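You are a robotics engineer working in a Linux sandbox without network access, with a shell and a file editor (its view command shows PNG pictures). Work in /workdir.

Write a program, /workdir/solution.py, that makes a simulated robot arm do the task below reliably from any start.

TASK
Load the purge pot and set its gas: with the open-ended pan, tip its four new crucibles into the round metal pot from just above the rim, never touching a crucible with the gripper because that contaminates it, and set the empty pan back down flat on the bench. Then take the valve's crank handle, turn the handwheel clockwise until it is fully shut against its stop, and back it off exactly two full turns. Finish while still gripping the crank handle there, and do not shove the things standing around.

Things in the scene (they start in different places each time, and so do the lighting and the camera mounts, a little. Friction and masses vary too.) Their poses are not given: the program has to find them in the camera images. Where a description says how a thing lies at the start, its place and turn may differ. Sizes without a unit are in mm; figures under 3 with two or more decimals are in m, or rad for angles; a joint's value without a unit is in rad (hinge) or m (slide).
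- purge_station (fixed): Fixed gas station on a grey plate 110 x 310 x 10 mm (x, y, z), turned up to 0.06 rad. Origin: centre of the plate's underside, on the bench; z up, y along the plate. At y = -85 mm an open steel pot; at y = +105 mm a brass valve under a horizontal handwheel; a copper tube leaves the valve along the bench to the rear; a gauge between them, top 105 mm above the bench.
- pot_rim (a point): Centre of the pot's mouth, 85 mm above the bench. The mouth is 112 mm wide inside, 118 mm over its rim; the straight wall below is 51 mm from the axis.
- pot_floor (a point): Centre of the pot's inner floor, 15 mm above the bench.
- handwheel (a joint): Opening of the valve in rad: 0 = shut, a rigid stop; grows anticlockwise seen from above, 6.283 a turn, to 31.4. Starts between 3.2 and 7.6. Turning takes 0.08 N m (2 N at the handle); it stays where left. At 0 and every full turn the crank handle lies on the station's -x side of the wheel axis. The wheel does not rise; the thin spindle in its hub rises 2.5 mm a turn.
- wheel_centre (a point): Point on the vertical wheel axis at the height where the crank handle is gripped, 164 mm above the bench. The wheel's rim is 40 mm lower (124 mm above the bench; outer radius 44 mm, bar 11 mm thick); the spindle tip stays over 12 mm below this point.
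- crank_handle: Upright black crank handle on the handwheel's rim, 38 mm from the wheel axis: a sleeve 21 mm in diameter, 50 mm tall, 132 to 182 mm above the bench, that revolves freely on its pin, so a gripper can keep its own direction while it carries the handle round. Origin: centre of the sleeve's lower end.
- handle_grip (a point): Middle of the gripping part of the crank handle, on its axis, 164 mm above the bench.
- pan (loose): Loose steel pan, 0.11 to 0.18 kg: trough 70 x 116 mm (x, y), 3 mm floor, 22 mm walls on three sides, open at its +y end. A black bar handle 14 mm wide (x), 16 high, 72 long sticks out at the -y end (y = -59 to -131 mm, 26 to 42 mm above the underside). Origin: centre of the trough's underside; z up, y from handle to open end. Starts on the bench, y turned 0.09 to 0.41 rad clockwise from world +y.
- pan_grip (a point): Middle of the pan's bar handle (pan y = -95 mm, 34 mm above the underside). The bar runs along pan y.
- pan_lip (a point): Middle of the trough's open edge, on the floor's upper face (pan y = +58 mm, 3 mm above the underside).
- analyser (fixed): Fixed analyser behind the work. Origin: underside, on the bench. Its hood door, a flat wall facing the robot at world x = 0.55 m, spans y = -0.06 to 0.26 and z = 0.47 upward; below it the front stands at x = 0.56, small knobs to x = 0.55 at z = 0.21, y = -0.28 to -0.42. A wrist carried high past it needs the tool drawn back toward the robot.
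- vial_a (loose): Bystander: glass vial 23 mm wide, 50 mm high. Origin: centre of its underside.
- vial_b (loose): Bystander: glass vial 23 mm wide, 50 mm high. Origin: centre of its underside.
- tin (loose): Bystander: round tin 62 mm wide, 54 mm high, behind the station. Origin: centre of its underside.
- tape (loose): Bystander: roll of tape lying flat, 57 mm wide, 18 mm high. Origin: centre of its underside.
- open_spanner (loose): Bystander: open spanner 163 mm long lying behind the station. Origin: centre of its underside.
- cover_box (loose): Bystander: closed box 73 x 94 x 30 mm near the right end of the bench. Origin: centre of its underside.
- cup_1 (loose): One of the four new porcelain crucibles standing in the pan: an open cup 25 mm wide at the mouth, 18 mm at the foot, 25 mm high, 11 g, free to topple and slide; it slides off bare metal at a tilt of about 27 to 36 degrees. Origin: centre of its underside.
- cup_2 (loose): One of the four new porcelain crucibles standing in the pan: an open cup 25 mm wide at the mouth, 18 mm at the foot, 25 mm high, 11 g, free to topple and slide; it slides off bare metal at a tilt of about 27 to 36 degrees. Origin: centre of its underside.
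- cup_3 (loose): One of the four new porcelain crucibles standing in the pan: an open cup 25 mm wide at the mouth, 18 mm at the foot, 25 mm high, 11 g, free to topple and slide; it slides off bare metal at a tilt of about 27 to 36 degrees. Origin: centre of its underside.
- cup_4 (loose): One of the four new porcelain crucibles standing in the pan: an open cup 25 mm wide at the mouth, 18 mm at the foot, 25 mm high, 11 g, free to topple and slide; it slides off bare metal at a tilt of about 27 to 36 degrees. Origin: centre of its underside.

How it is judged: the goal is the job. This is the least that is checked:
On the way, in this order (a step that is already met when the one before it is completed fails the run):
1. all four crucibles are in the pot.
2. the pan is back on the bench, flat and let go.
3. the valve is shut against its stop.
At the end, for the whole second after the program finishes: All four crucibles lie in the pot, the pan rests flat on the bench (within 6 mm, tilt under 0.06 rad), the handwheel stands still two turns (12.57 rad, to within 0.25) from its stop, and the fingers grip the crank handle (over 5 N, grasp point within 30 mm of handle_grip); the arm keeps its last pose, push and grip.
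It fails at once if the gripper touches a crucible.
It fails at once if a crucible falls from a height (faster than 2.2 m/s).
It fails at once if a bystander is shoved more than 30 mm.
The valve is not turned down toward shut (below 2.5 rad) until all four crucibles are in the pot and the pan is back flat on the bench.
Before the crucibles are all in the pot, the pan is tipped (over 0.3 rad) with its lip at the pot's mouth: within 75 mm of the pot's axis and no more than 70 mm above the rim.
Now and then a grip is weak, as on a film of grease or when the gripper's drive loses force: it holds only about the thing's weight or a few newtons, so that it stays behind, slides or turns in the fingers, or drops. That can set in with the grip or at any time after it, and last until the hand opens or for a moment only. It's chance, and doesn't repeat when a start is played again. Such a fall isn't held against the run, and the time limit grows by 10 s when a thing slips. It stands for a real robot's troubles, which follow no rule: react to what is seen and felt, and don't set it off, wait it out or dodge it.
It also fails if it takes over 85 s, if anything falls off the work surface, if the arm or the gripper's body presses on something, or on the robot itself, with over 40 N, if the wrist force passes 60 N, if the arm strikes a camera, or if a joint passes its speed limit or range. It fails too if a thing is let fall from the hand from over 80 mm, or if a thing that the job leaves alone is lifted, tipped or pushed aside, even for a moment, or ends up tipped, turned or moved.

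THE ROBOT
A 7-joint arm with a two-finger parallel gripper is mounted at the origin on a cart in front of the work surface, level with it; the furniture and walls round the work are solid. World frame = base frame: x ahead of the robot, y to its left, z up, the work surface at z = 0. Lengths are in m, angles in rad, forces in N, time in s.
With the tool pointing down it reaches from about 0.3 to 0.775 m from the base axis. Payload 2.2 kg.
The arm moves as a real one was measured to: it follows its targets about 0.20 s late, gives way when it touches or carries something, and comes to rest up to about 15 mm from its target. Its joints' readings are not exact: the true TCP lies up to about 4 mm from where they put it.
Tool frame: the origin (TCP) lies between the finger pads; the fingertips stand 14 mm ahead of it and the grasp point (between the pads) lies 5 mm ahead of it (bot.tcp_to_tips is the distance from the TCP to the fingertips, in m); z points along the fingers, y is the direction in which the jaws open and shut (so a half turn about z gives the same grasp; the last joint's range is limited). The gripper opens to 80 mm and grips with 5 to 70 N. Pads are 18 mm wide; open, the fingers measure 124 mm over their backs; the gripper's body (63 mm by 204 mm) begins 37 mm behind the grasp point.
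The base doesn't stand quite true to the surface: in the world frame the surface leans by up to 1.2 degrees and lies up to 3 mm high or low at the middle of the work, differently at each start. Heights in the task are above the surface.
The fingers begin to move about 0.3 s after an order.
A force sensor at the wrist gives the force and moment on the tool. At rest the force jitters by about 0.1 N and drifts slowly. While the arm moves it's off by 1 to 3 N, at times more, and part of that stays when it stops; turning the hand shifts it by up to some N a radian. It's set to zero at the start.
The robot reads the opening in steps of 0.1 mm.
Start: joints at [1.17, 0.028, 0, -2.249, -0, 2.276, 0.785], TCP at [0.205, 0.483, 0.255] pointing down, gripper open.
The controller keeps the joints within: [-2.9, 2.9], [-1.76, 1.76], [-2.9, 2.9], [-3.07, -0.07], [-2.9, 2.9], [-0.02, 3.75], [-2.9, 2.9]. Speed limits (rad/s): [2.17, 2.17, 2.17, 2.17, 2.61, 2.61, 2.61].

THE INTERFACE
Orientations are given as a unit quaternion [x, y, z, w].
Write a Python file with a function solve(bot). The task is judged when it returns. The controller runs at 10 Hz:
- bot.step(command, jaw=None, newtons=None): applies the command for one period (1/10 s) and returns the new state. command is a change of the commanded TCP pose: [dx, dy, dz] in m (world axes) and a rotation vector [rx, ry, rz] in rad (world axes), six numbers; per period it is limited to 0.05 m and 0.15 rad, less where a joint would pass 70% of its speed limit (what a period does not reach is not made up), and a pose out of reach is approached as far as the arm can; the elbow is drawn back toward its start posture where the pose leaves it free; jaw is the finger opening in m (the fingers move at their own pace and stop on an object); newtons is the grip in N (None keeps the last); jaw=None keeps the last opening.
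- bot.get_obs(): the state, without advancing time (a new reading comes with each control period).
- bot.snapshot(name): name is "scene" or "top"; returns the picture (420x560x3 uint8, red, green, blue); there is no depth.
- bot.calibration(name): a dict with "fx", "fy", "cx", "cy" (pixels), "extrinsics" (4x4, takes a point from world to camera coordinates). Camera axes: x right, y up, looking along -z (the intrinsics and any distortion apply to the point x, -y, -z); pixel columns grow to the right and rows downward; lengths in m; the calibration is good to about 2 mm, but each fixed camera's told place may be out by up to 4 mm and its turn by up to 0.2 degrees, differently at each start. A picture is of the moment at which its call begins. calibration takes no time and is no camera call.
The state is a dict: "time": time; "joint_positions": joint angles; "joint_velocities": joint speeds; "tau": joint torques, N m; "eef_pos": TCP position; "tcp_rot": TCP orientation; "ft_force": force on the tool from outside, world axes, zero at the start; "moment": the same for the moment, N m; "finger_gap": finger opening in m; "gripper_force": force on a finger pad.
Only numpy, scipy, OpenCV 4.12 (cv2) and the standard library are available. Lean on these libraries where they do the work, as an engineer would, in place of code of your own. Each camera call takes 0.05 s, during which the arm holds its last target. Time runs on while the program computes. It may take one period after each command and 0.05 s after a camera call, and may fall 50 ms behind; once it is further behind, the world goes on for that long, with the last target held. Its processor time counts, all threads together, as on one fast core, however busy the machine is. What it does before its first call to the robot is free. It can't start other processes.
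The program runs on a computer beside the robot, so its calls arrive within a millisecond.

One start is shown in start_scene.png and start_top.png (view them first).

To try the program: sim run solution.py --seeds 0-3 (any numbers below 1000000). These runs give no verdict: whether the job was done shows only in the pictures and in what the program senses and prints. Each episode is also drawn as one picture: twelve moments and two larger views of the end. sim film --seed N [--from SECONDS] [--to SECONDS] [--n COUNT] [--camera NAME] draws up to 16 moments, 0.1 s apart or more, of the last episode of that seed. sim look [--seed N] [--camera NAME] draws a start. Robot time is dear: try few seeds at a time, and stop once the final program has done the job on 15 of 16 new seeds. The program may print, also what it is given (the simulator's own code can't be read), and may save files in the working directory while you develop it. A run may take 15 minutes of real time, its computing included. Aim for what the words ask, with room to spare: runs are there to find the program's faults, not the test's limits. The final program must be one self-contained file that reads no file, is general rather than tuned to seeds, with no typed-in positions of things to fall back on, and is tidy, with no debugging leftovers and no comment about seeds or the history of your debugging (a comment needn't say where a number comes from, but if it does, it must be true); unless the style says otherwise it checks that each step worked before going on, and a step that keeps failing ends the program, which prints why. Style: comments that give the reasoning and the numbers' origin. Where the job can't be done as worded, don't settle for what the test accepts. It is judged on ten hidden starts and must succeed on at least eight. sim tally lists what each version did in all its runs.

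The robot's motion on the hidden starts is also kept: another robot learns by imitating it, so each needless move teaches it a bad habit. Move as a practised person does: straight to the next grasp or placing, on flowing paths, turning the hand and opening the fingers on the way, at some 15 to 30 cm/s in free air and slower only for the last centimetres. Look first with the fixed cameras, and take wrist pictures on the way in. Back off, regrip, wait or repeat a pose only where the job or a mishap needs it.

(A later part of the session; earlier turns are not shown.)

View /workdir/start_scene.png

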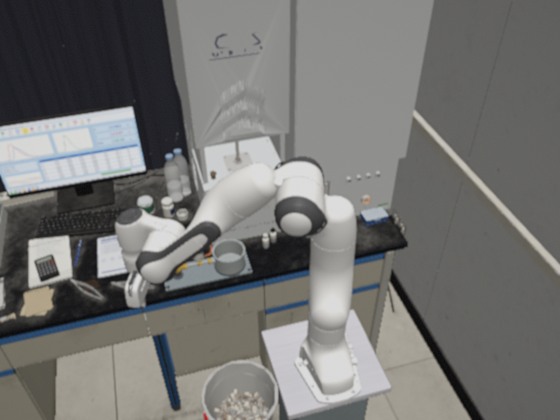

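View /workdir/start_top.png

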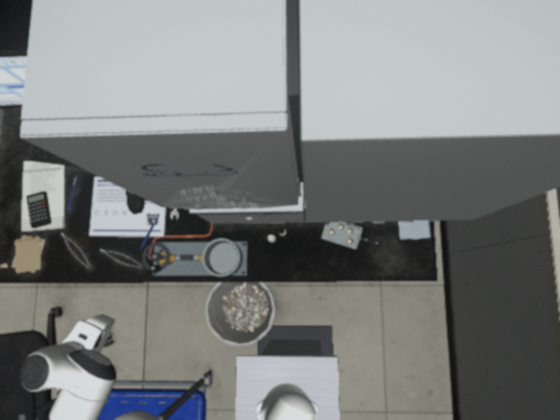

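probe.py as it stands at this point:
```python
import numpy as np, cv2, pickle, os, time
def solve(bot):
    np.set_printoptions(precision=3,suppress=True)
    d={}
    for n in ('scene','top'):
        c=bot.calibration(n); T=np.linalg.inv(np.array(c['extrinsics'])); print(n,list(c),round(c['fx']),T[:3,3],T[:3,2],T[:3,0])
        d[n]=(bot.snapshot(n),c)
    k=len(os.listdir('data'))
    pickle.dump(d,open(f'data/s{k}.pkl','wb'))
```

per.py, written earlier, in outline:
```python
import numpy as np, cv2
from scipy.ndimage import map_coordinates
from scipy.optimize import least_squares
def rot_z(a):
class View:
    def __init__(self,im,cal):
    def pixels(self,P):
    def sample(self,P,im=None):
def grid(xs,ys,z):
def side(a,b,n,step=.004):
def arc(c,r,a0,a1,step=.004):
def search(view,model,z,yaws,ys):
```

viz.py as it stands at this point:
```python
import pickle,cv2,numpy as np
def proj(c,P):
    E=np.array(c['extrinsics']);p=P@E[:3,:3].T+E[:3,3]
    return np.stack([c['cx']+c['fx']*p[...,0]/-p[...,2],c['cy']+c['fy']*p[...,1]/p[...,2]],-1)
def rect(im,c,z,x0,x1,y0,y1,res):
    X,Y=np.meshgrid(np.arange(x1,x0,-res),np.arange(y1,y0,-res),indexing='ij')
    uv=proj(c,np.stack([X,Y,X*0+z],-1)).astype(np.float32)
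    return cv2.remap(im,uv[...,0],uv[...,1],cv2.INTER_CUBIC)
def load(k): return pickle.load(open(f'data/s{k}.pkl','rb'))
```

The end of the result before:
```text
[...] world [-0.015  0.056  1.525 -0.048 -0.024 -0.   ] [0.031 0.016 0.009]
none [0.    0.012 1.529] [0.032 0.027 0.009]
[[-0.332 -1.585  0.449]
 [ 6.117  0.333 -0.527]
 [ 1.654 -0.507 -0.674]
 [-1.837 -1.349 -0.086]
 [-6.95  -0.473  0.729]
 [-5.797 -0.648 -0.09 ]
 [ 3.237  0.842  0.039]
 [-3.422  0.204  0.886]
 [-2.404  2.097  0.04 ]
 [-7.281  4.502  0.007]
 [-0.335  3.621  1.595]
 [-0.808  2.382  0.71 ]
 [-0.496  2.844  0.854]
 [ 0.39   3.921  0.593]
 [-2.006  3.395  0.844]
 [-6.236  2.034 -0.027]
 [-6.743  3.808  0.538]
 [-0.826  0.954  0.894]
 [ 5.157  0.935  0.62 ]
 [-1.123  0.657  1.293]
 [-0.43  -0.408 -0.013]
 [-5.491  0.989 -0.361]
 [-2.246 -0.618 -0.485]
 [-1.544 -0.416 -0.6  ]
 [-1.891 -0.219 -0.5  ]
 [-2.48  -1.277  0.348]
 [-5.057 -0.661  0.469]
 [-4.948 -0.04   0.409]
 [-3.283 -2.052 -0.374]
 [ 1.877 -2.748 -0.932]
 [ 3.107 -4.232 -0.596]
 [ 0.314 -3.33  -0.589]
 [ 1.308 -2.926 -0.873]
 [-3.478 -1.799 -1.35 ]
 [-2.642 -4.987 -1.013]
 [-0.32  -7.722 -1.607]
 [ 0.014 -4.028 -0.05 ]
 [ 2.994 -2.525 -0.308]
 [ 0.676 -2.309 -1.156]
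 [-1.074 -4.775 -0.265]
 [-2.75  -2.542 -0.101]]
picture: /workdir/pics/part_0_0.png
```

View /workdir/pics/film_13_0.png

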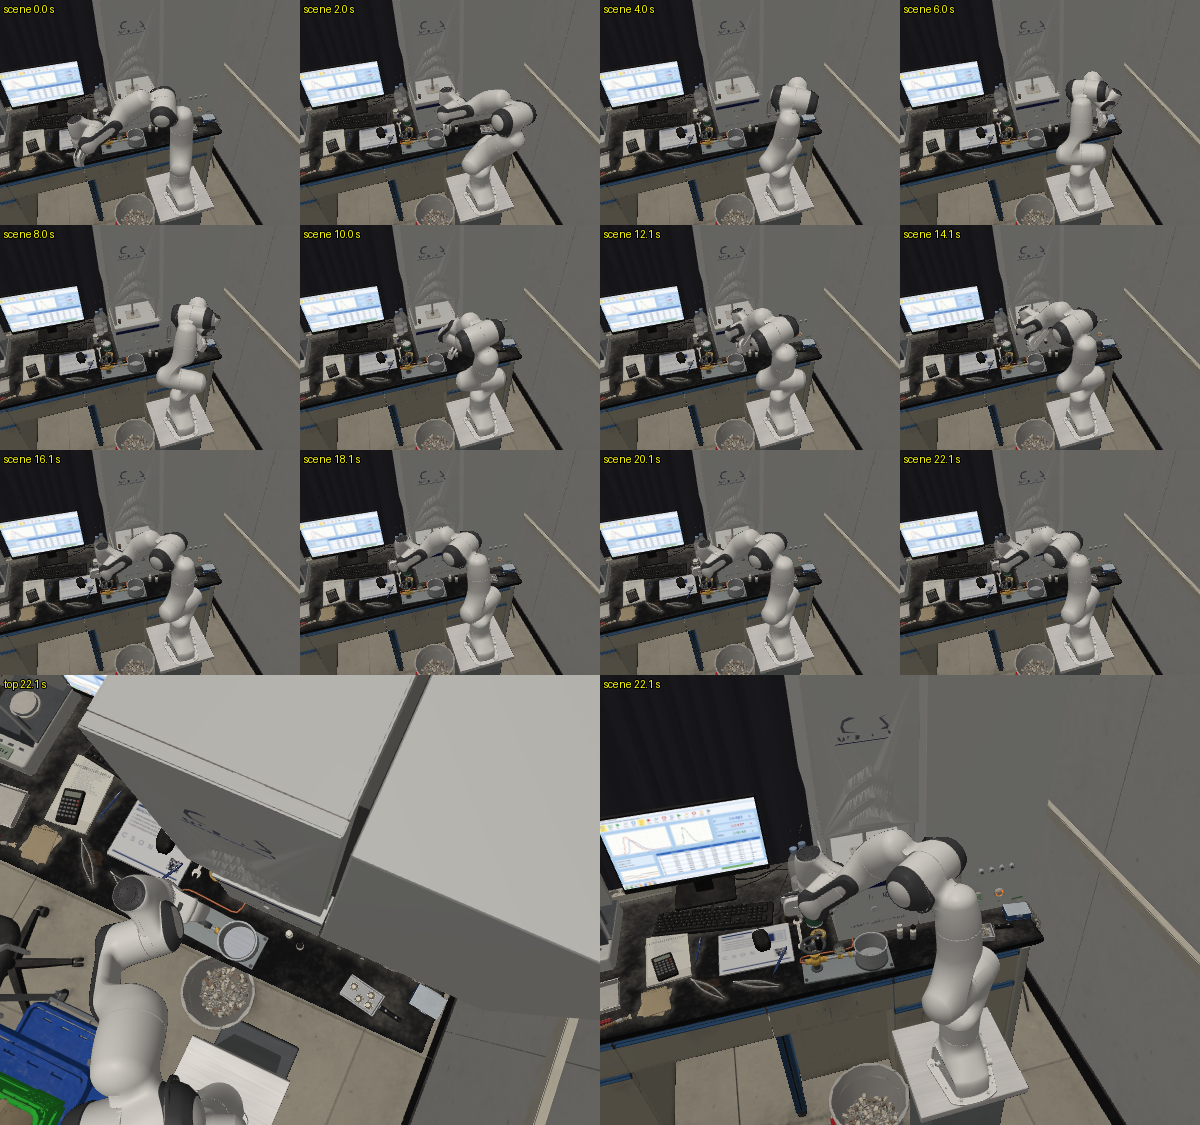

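```bash
cd /workdir; sed -i 's/; print(n,list.*$//' probe.py; for s in $(seq 12 35); do sim run probe.py --seeds $s >/dev/null; done; ls data | wc -l
cat >> per.py <<'E'
def candidates(view,model,z,yaws,ys,n=3):
    res=.003; xs=np.arange(.28,.68,res); ys=np.arange(*ys,res)
    img=np.log(np.maximum(view.sample(grid(xs,ys,z)),0)+20)
    sc=[]
    for yaw in yaws:
        R=rot_z(yaw); P=model[:,:3]@R.T; N=model[:,3:]@R.T
        h=np.ceil(np.abs(P[:,:2]).max(0)/res).astype(int)+3
        k=np.zeros(2*h+1,np.float32)
        for s in (1,-1):
            ij=np.rint((P-s*.005*N)[:,:2]/res).astype(int)+h
            np.add.at(k,tuple(ij.T),s/len(P))
        sc.append(cv2.filter2D(img,-1,k))
    sc=np.array(sc); sc[:,(xs<.39)|(xs>.55)]=-9; out=[]
    for _ in range(n):
        a,i,j=np.unravel_index(sc.argmax(),sc.shape); out.append((sc[a,i,j],xs[i],ys[j],yaws[a])); sc[:,:,abs(ys-ys[j])<.07]=-9
    return out
def crank(v,W):
    a=np.arange(0,2*np.pi,.03); c=W+.038*np.stack([np.cos(a),np.sin(a),0*a],1)
    cap=v.sample(c[:,None]+[0,0,.184])[:,0]
    body=v.sample(c[:,None]+np.array([[dx,0,z] for z in (.132,.14,.148) for dx in (-.004,0,.004)])).mean(1)
    s=np.log(cap+10)-2*np.log(body+10); i=s.argmax()
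    far=abs(np.angle(np.exp(1j*(a-a[i]))))>.6
    return a[i],s[i]-s[far].max()
def cups(v,pose,z=.015,half=(.033,.056),res=.001):
    R=rot_z(pose[2]); g=grid(np.arange(-.05,.05,res),np.arange(-.07,.07,res),z)
    im=v.sample(g@R.T+[*pose[:2],0],v.rgb)
    return im
E
python3 -c "
from per import *; from viz import load
np.set_printoptions(precision=3,suppress=True)
ims=[];ps=[]
for k in range(36):
  v=View(*load(k)['top'])
  M=np.vstack([PLATE,arc((0,-.085,.085),.059,-.4,.4),arc((0,-.085,.085),.059,2.7,3.5)])
  b=search(v,PLATE,.01,np.arange(-.09,.1,.03),(-.15,.55)); s=refine(v,M,b[1:])
  cs=candidates(v,PAN,.015,np.arange(-.9,.4,.07),(-.52,s[0][1]-.14)); ps_=[refine(v,PAN,c[1:]) for c in cs]; p=max(ps_,key=lambda p:p[2])
  g=p[0][:2]+(rot_z(p[0][2])@[0,-.085,0])[:2]
  W=rot_z(s[0][2])@[0,.105,0]+[*s[0][:2],0]
  an,m=crank(v,W)
  print(k,s[0],round(s[2],2),'|',p[0],np.array([q[2] for q in ps_]),g,'open %.2f %.2f'%((an-np.pi-s[0][2]-2.3)%(2*np.pi)+2.3,m))
  a=np.arange(.06,-.06,-.0007)
  r=v.sample(grid(W[0]+a,W[1]+a,.184),v.rgb).clip(0,255); r=(255*(r/255)**.6).astype(np.uint8)[...,::-1].copy()
  cv2.circle(r,(int(86-54*np.sin(an)),int(86-54*np.cos(an))),12,(0,255,0),1)
  ims.append(r); ps.append(cups(v,p[0]).clip(0,255).astype(np.uint8)[...,::-1])
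cv2.imwrite('/tmp/a.png',np.vstack([np.hstack(ims[i*9:i*9+9]) for i in range(4)]))
cv2.imwrite('/tmp/b.png',cv2.resize(np.vstack([np.hstack(ps[i*6:i*6+6]) for i in range(6)]),None,fx=1.8,fy=1.8))
"; sim look --seed 1 --camera scene;  sim look --seed 1 --camera side
```

View /tmp/a.png

View /tmp/b.png

```text
36
0 [ 0.463  0.233 -0.06 ] 0.99 | [ 0.465 -0.251 -0.179] [1.  0.7 0.4] [ 0.45  -0.335] open 6.77 2.89
1 [0.455 0.29  0.058] 0.98 | [ 0.497 -0.078 -0.222] [1.    0.45  0.325] [ 0.478 -0.16 ] open 4.49 2.80
2 [ 0.471  0.212 -0.047] 0.98 | [ 0.449 -0.151 -0.026] [1.    0.362 0.412] [ 0.447 -0.236] open 5.83 3.32
3 [0.48  0.218 0.003] 0.97 | [ 0.459 -0.231 -0.173] [1.    0.537 0.375] [ 0.445 -0.314] open 3.65 2.44
4 [ 0.476  0.218 -0.049] 0.99 | [ 0.49  -0.073 -0.335] [1.    0.637 0.362] [ 0.462 -0.153] open 5.83 2.90
5 [ 0.455  0.268 -0.028] 0.99 | [ 0.502 -0.279 -0.603] [0.55 1.   0.35] [ 0.453 -0.349] open 3.44 2.68
6 [ 0.464  0.165 -0.005] 0.97 | [ 0.476 -0.142 -0.024] [1.    0.662 0.362] [ 0.474 -0.227] open 7.59 1.88
7 [ 0.448  0.259 -0.033] 0.99 | [ 0.506 -0.133 -0.304] [1.   0.5  0.45] [ 0.481 -0.214] open 4.55 2.95
8 [0.454 0.286 0.037] 0.99 | [ 0.488 -0.198 -0.555] [1.    0.75  0.412] [ 0.444 -0.27 ] open 7.03 2.37
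9 [0.468 0.228 0.036] 0.99 | [ 0.439 -0.068 -0.163] [1.    0.725 0.362] [ 0.426 -0.152] open 6.32 2.51
10 [ 0.464  0.228 -0.037] 0.99 | [ 0.5   -0.166 -0.21 ] [0.988 0.738 0.5  ] [ 0.482 -0.249] open 5.40 1.59
11 [ 0.447  0.248 -0.056] 0.99 | [ 0.439 -0.194 -0.284] [1.   0.55 0.25] [ 0.415 -0.276] open 3.83 3.30
12 [ 0.459  0.197 -0.046] 0.98 | [ 0.505 -0.068 -0.214] [1.    0.65  0.388] [ 0.487 -0.151] open 4.81 2.83
13 [ 0.485  0.217 -0.027] 0.99 | [ 0.48  -0.135  0.305] [1.   0.7  0.45] [ 0.505 -0.216] open 3.53 1.74
14 [0.473 0.238 0.044] 0.97 | [ 0.548 -0.226 -0.538] [0.487 0.588 0.362] [ 0.504 -0.299] open 6.01 2.40
15 [ 0.468  0.187 -0.054] 0.99 | [ 0.437 -0.179 -0.037] [1.    0.475 0.537] [ 0.433 -0.264] open 5.75 1.81
16 [ 0.46   0.202 -0.018] 0.99 | [ 0.524 -0.189 -0.516] [0.825 0.787 0.438] [ 0.482 -0.263] open 5.89 2.86
17 [ 0.472  0.202 -0.018] 0.97 | [ 0.481 -0.19   0.104] [1.    0.7   0.325] [ 0.49  -0.274] open 4.15 1.45
18 [ 0.456  0.271 -0.053] 0.97 | [ 0.474 -0.155 -0.038] [0.988 0.625 0.338] [ 0.471 -0.24 ] open 7.42 2.32
19 [ 0.464  0.202 -0.055] 0.97 | [ 0.538 -0.197 -0.014] [0.65  0.762 0.425] [ 0.537 -0.282] open 4.61 1.66
20 [ 0.478  0.188 -0.001] 0.98 | [ 0.451 -0.346  0.022] [0.975 0.45  0.312] [ 0.453 -0.431] open 5.03 1.64
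21 [ 0.469  0.218 -0.044] 1.0 | [ 0.464 -0.248 -0.51 ] [1.    0.625 0.312] [ 0.423 -0.323] open 5.89 1.39
22 [0.502 0.166 0.025] 0.99 | [ 0.493 -0.257 -0.674] [0.988 0.525 0.325] [ 0.44  -0.323] open 5.16 2.92
23 [ 0.455  0.231 -0.052] 0.98 | [ 0.444 -0.222 -0.21 ] [1.    0.613 0.362] [ 0.426 -0.305] open 6.04 2.96
24 [ 0.506  0.128 -0.001] 0.97 | [ 0.533 -0.132 -0.151] [0.7   0.688 0.412] [ 0.52  -0.216] open 5.75 2.71
25 [ 0.506  0.145 -0.011] 0.9 | [ 0.537 -0.247 -0.532] [0.7   0.537 0.412] [ 0.494 -0.321] open 3.21 1.25
26 [0.47  0.231 0.024] 0.99 | [ 0.535 -0.152 -0.405] [0.675 0.762 0.287] [ 0.501 -0.23 ] open 6.78 2.20
27 [ 0.471  0.239 -0.025] 0.97 | [ 0.538 -0.183 -0.377] [0.75  0.688 0.287] [ 0.507 -0.262] open 7.25 2.49
28 [ 0.474  0.26  -0.058] 0.97 | [ 0.516 -0.407 -0.045] [0.6   0.3   0.275] [ 0.512 -0.492] open 3.53 2.33
29 [ 0.453  0.185 -0.023] 0.98 | [ 0.519 -0.444 -0.085] [0.575 0.45  0.312] [ 0.512 -0.529] open 3.76 3.07
30 [0.454 0.195 0.009] 0.98 | [ 0.453 -0.171 -0.52 ] [1.    0.762 0.325] [ 0.411 -0.244] open 6.64 1.34
31 [ 0.507  0.116 -0.013] 0.97 | [ 0.477 -0.246 -0.138] [1.    0.438 0.35 ] [ 0.465 -0.33 ] open 6.24 1.60
32 [ 0.449  0.174 -0.027] 0.97 | [ 0.508 -0.109 -0.189] [1.    0.625 0.438] [ 0.492 -0.192] open 6.23 2.31
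33 [ 0.505  0.168 -0.028] 0.95 | [ 0.499 -0.189 -0.418] [1.    0.85  0.375] [ 0.464 -0.267] open 5.72 2.56
34 [0.484 0.191 0.02 ] 0.99 | [ 0.47  -0.233 -0.493] [1.    0.625 0.35 ] [ 0.43  -0.308] open 5.31 1.51
35 [0.461 0.219 0.057] 0.99 | [ 0.474 -0.203  0.003] [1.    0.525 0.4  ] [ 0.474 -0.288] open 3.59 1.40
picture: /workdir/pics/look_1.png
refused: cameras: scene, top
```

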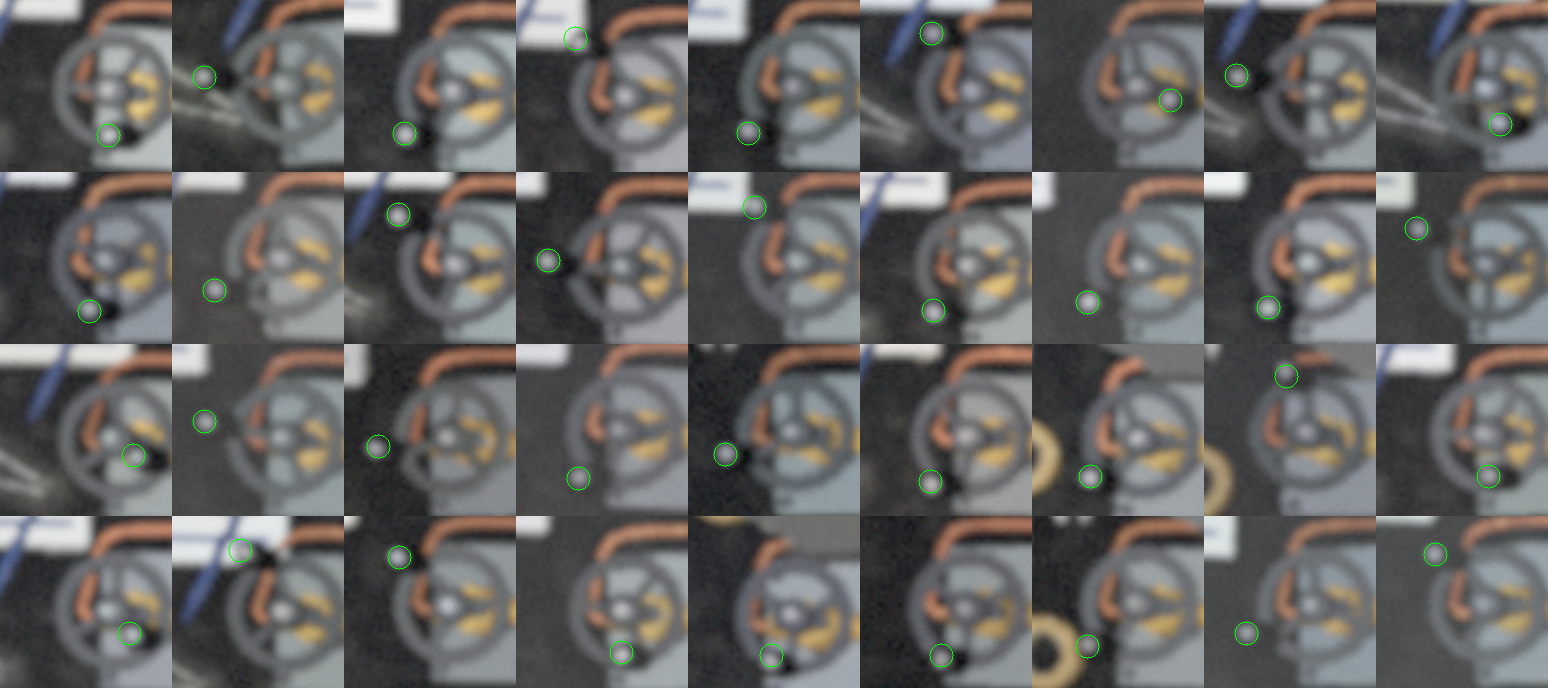

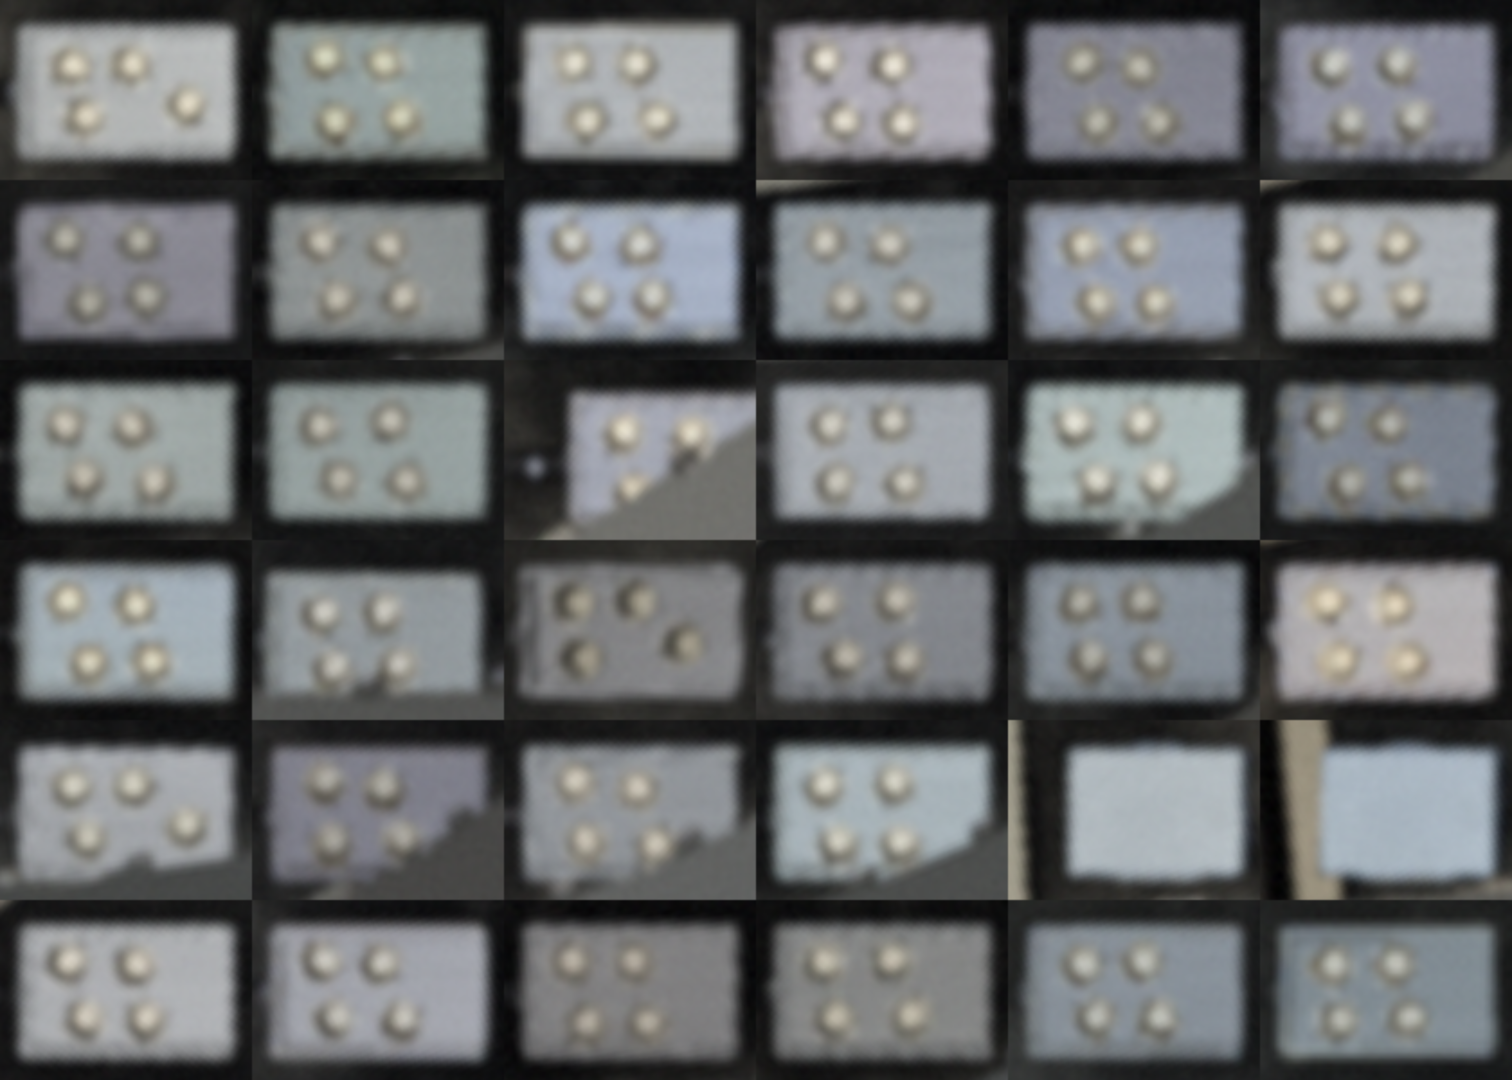

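```bash
cd /workdir; python3 -c "
from viz import *
ims=[];sc=[]
for k in (13,14,19,20,24,25,28,29):
    im,c=load(k)['top']
    r=rect(im,c,0.01,0.37,0.62,-0.55,0.1,0.0008)[...,::-1]
    r=(255*(r/255.)**0.6).astype(np.uint8).copy()
    for y in np.arange(-.5,.1,.1): cv2.putText(r,'|%.1f'%y,(int((.1-y)/.0008),15),0,.5,(0,255,255))
    for x in np.arange(.4,.6,.05): cv2.putText(r,'_%.2f'%x,(0,int((.62-x)/.0008)),0,.5,(0,255,255))
    ims.append(r)
cv2.imwrite('/tmp/a.png',np.vstack([np.hstack(ims[i*2:i*2+2]) for i in range(4)]))
"
cat > t2.py <<'E'
import numpy as np, pickle
def solve(bot):
    for i in range(12): bot.step([-.02,.0,0,0,0,0])
    for i in range(4): bot.step([0]*6)
    pickle.dump({n:(np.mean([bot.snapshot(n) for _ in range(4)],0).astype(np.uint8),bot.calibration(n)) for n in ('top','scene')},open('t2.pkl','wb'))
E
sim run t2.py --seeds 19 --film; python3 -c "
from viz import *
d=pickle.load(open('t2.pkl','rb'))
cv2.imwrite('/tmp/b.png',cv2.resize(d['scene'][0][130:290,190:430,::-1],None,fx=6,fy=6,interpolation=cv2.INTER_CUBIC))"
```

View /tmp/a.png

View /tmp/b.png

```text
seed 19: ran (3.3 s)
  peaks (forces smoothed over 0.04 s; joint_speed as a share of its limit): {'wrist_N': 1.57, 'joint_speed': 0.16}
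seed 19 drawn, picture: /workdir/pics/film_38_19.png
1 run
```

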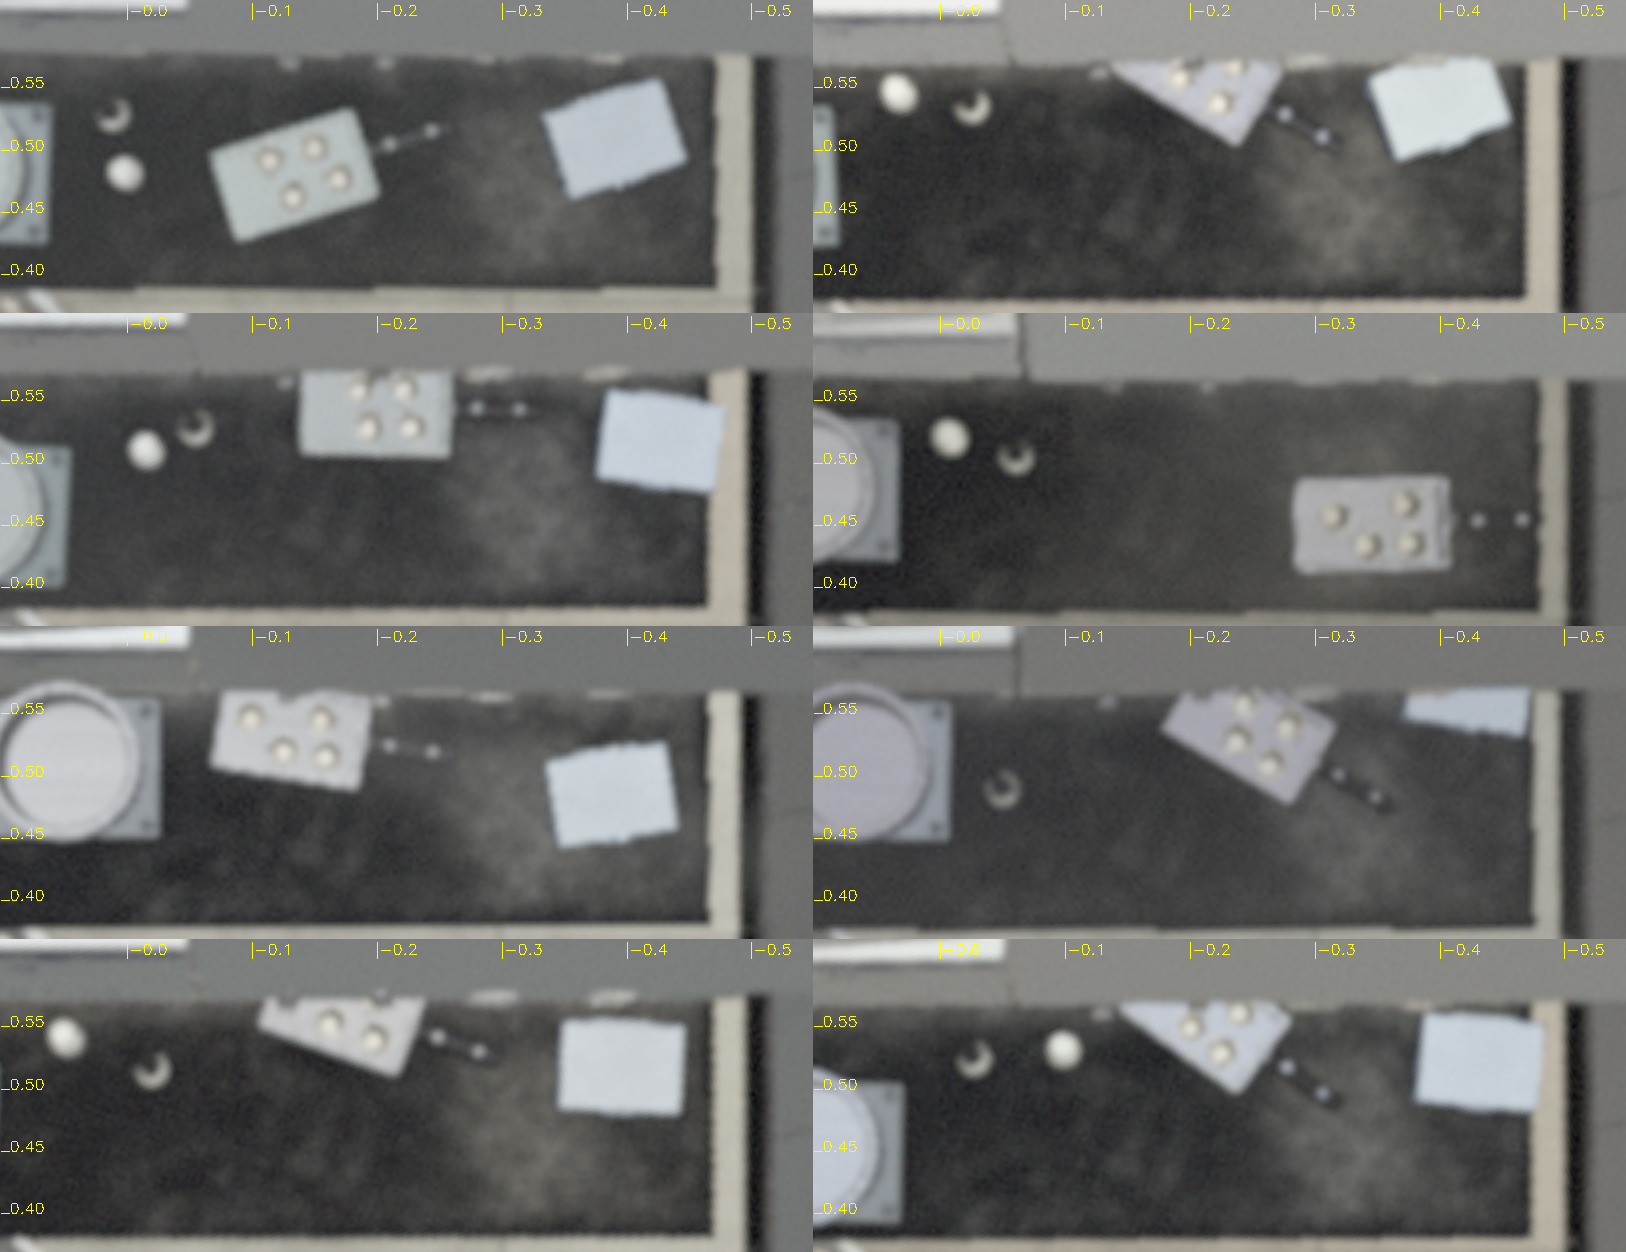

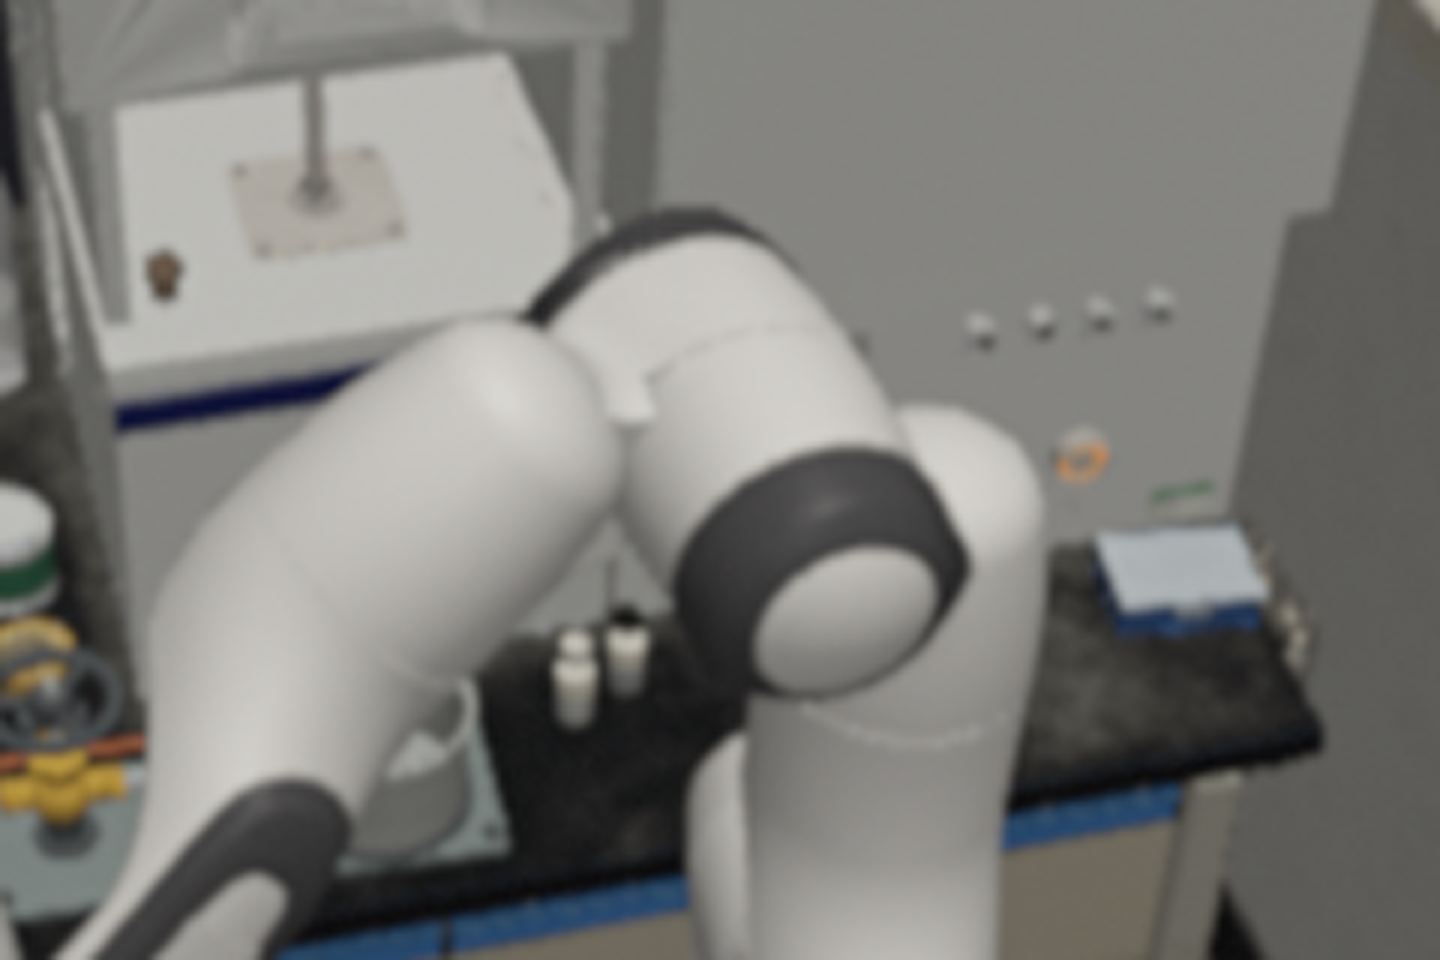

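```bash
cd /workdir; cat > t3.py <<'E'
import numpy as np, cv2, pickle
from scipy.spatial.transform import Rotation as Rot, Slerp
np.set_printoptions(precision=4,suppress=True)
def solve(bot):
    o=bot.get_obs(); p=o['eef_pos'].copy(); R=Rot.from_quat(o['tcp_rot']); hist=[(p,R)]*2; b=np.zeros(6); c=[p,R]
    def go(q,Q,jaw=None,k=.2):
        nonlocal p,R,o,b
        cp=q+b[:3]; cR=Rot.from_rotvec(b[3:])*Q
        o=bot.step(np.r_[cp-c[0],(cR*c[1].inv()).as_rotvec()],jaw); p,R=q,Q; c[:]=cp,cR; hist.append((q,Q))
        d=hist[-3]; b+=k*np.r_[d[0]-o['eef_pos'],(d[1]*Rot.from_quat(o['tcp_rot']).inv()).as_rotvec()]
    def move(q,Q,T,hold=0,jaw=None):
        p0=p.copy(); S=Slerp([0,1],Rot.concatenate([R,Q])); n=int(T*10)
        for i in range(1,n+1):
            s=i/n; s=s*s*(3-2*s); go(p0+s*(np.array(q)-p0),S(s),jaw)
        for i in range(hold): go(p,R)
    def tool(yaw,pitch): return Rot.from_euler('z',yaw)*Rot.from_euler('x',pitch)*Rot.from_euler('z',np.pi/2)*Rot.from_euler('x',np.pi)
    def probe(name,d,n):
        f0=o['ft_force'].copy(); m0=o['moment'].copy(); d=np.array(d); p0=p.copy(); rows=[]
        for i in range(n):
            go(p+d*.003,R,k=0); rows.append((p.copy(),o['eef_pos'],o['ft_force']-f0,o['moment']-m0))
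            if -(o['ft_force']-f0)@d>6: break
        print(name,o['time'],(Rot.from_quat(o['tcp_rot'])*R.inv()).as_rotvec())
        for r in rows[-7:]: print('  ',*r)
        move(p0,R,.6)
    move([.37,0,.24],tool(-.3,0),2.5,jaw=0.)
    move([.43,-.18,.05],tool(0,0),1.6,5); probe('wide',[1,0,0],25)
    move([.42,-.18,.07],tool(-.7,.2),1.)
    move([.44,-.18,.05],tool(-1.57,.45),1.)
    move([.52,-.18,.035],tool(-1.57,.45),1.,5); probe('hook',[1,0,0],35)
    move([.52,-.18,.025],tool(-1.57,.45),.4,3); probe('bench',[0,0,-1],15)
    move([.52,-.18,.035],tool(-1.57,.7),1.,4); probe('hook.7',[1,0,0],35)
    move([.52,-.18,.10],tool(-1.57,.7),1.,4); probe('wall',[1,0,0],35)
E
sim run t3.py --seeds 20
```

```text
seed 20: ran (28.6 s)
  peaks (forces smoothed over 0.04 s; joint_speed as a share of its limit): {'wrist_N': 9.31, 'joint_speed': 0.7}
  printed:
    wide 7.1 [ 0.0035 -0.0306  0.0139]
       [ 0.487 -0.18   0.05 ] [ 0.4834 -0.1793  0.0506] [-0.4836 -0.2801  0.183 ] [-0.0267  0.068  -0.002 ]
       [ 0.49 -0.18  0.05] [ 0.4864 -0.1792  0.0506] [-0.2485 -0.4695  0.0355] [-0.0354  0.0789  0.0017]
       [ 0.493 -0.18   0.05 ] [ 0.4893 -0.1792  0.0506] [-0.9252  0.4103  0.3291] [-0.0361  0.0672  0.0118]
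       [ 0.496 -0.18   0.05 ] [ 0.4923 -0.1792  0.0506] [-0.3241  0.0023  0.16  ] [-0.0213  0.0625  0.0079]
       [ 0.499 -0.18   0.05 ] [ 0.4953 -0.1792  0.0506] [-0.5875  0.0016  0.113 ] [-0.0241  0.0781 -0.0015]
       [ 0.502 -0.18   0.05 ] [ 0.4983 -0.1792  0.0506] [-0.7557 -0.157   1.1072] [-0.0205  0.0683  0.0055]
       [ 0.505 -0.18   0.05 ] [ 0.5012 -0.1792  0.0506] [-0.6501 -0.3391  0.0488] [-0.0313  0.0676 -0.009 ]
    hook 13.4 [ 0.0174  0.0118 -0.0224]
       [ 0.568 -0.18   0.035] [ 0.5616 -0.1823  0.0352] [-0.0457 -0.157  -0.7722] [-0.0177  0.0017  0.0022]
       [ 0.571 -0.18   0.035] [ 0.5646 -0.1821  0.0351] [-0.2969 -0.5467 -0.5611] [-0.0158  0.0042 -0.0096]
       [ 0.574 -0.18   0.035] [ 0.5669 -0.1815  0.0346] [-1.3837  2.8805 -1.6137] [0.4602 0.2364 0.0468]
       [ 0.577 -0.18   0.035] [ 0.5676 -0.1825  0.0334] [-3.6624  1.5906 -0.69  ] [ 0.1901  0.4416 -0.2009]
       [ 0.58  -0.18   0.035] [ 0.5682 -0.1837  0.0322] [-4.4445  1.5816 -1.4534] [ 0.2839  0.606  -0.263 ]
       [ 0.583 -0.18   0.035] [ 0.5688 -0.1849  0.0311] [-5.4695  2.319  -1.452 ] [ 0.3613  0.7855 -0.3657]
       [ 0.586 -0.18   0.035] [ 0.5694 -0.186   0.0301] [-7.1214  2.3484 -1.6704] [ 0.3732  0.9483 -0.4646]
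    bench 15.7 [ 0.0023 -0.0105  0.0015]
       [ 0.52  -0.18   0.013] [ 0.5177 -0.1785  0.0244] [-0.0991 -0.3757 -0.4553] [-0.0232 -0.0029  0.0127]
       [ 0.52 -0.18  0.01] [ 0.5172 -0.178   0.0239] [ 0.0518 -0.5324  0.1448] [-0.0258 -0.0039  0.0119]
       [ 0.52  -0.18   0.007] [ 0.5169 -0.1776  0.0228] [ 0.0985 -0.3613 -0.289 ] [-0.0277 -0.0226 -0.0031]
       [ 0.52  -0.18   0.004] [ 0.5162 -0.1771  0.0208] [ 0.5468 -0.2838  0.4301] [-0.0209 -0.0111 -0.0035]
       [ 0.52  -0.18   0.001] [ 0.5151 -0.1767  0.018 ] [ 2.0209 -0.8789  3.8411] [-0.2405 -0.8743 -0.1117]
       [ 0.52  -0.18  -0.002] [ 0.5155 -0.1768  0.018 ] [-2.3617  0.5939  4.1685] [0.1645 0.0204 0.0786]
       [ 0.52  -0.18  -0.005] [ 0.5155 -0.1768  0.0178] [-2.6019  0.6422  6.3258] [ 0.17   -0.082   0.0827]
    hook.7 21.2 [-0.0008 -0.0442  0.009 ]
       [ 0.607 -0.18   0.035] [ 0.593  -0.1749  0.0464] [-0.878   0.8429 -0.2802] [0.055  0.0985 0.075 ]
       [ 0.61  -0.18   0.035] [ 0.596  -0.1749  0.0464] [-1.1428 -0.1136 -0.2004] [0.05   0.1055 0.0619]
       [ 0.613 -0.18   0.035] [ 0.5989 -0.1749  0.0464] [-0.2655  0.6763 -0.5479] [0.0421 0.0927 0.0602]
       [ 0.616 -0.18   0.035] [ 0.6019 -0.1749  0.0464] [-1.6713  0.0937  0.0741] [0.0176 0.0867 0.0418]
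       [ 0.619 -0.18   0.035] [ 0.6049 -0.175   0.0464] [-0.7053  0.0246  0.1663] [0.0015 0.0759 0.0259]
       [ 0.622 -0.18   0.035] [ 0.608  -0.1751  0.0466] [-0.003   0.0247  0.6045] [-0.014   0.0651  0.0295]
       [ 0.625 -0.18   0.035] [ 0.611  -0.1753  0.0467] [-1.2143  0.0156 -0.0038] [-0.0407  0.0669 -0.003 ]
    wall 26.7 [ 0.0159 -0.0003  0.0155]
       [ 0.607 -0.18   0.1  ] [ 0.5897 -0.1719  0.1084] [-0.6801 -0.2168 -0.2153] [-0.0401 -0.0129 -0.0065]
       [ 0.61 -0.18  0.1 ] [ 0.5926 -0.1719  0.1084] [-1.1837  0.3479 -0.0351] [-0.0437  0.0037 -0.0177]
       [ 0.613 -0.18   0.1  ] [ 0.5956 -0.1719  0.1084] [0.025  0.195  0.3889] [-0.0389 -0.0177 -0.0054]
       [ 0.616 -0.18   0.1  ] [ 0.5986 -0.1719  0.1084] [-0.1578 -0.1678  0.1713] [-0.0468 -0.0109 -0.0126]
       [ 0.619 -0.18   0.1  ] [ 0.6015 -0.1719  0.1084] [ 0.4664  0.1122 -0.3129] [-0.0364 -0.0169  0.0005]
       [ 0.622 -0.18   0.1  ] [ 0.6045 -0.1719  0.1084] [-0.0785 -0.039   0.1163] [-0.0367 -0.013  -0.0111]
       [ 0.625 -0.18   0.1  ] [ 0.6074 -0.1719  0.1084] [0.0634 0.104  0.2178] [-0.0464 -0.0165 -0.007 ]
seed 20 drawn, picture: /workdir/pics/film_39_20.png
1 run
```

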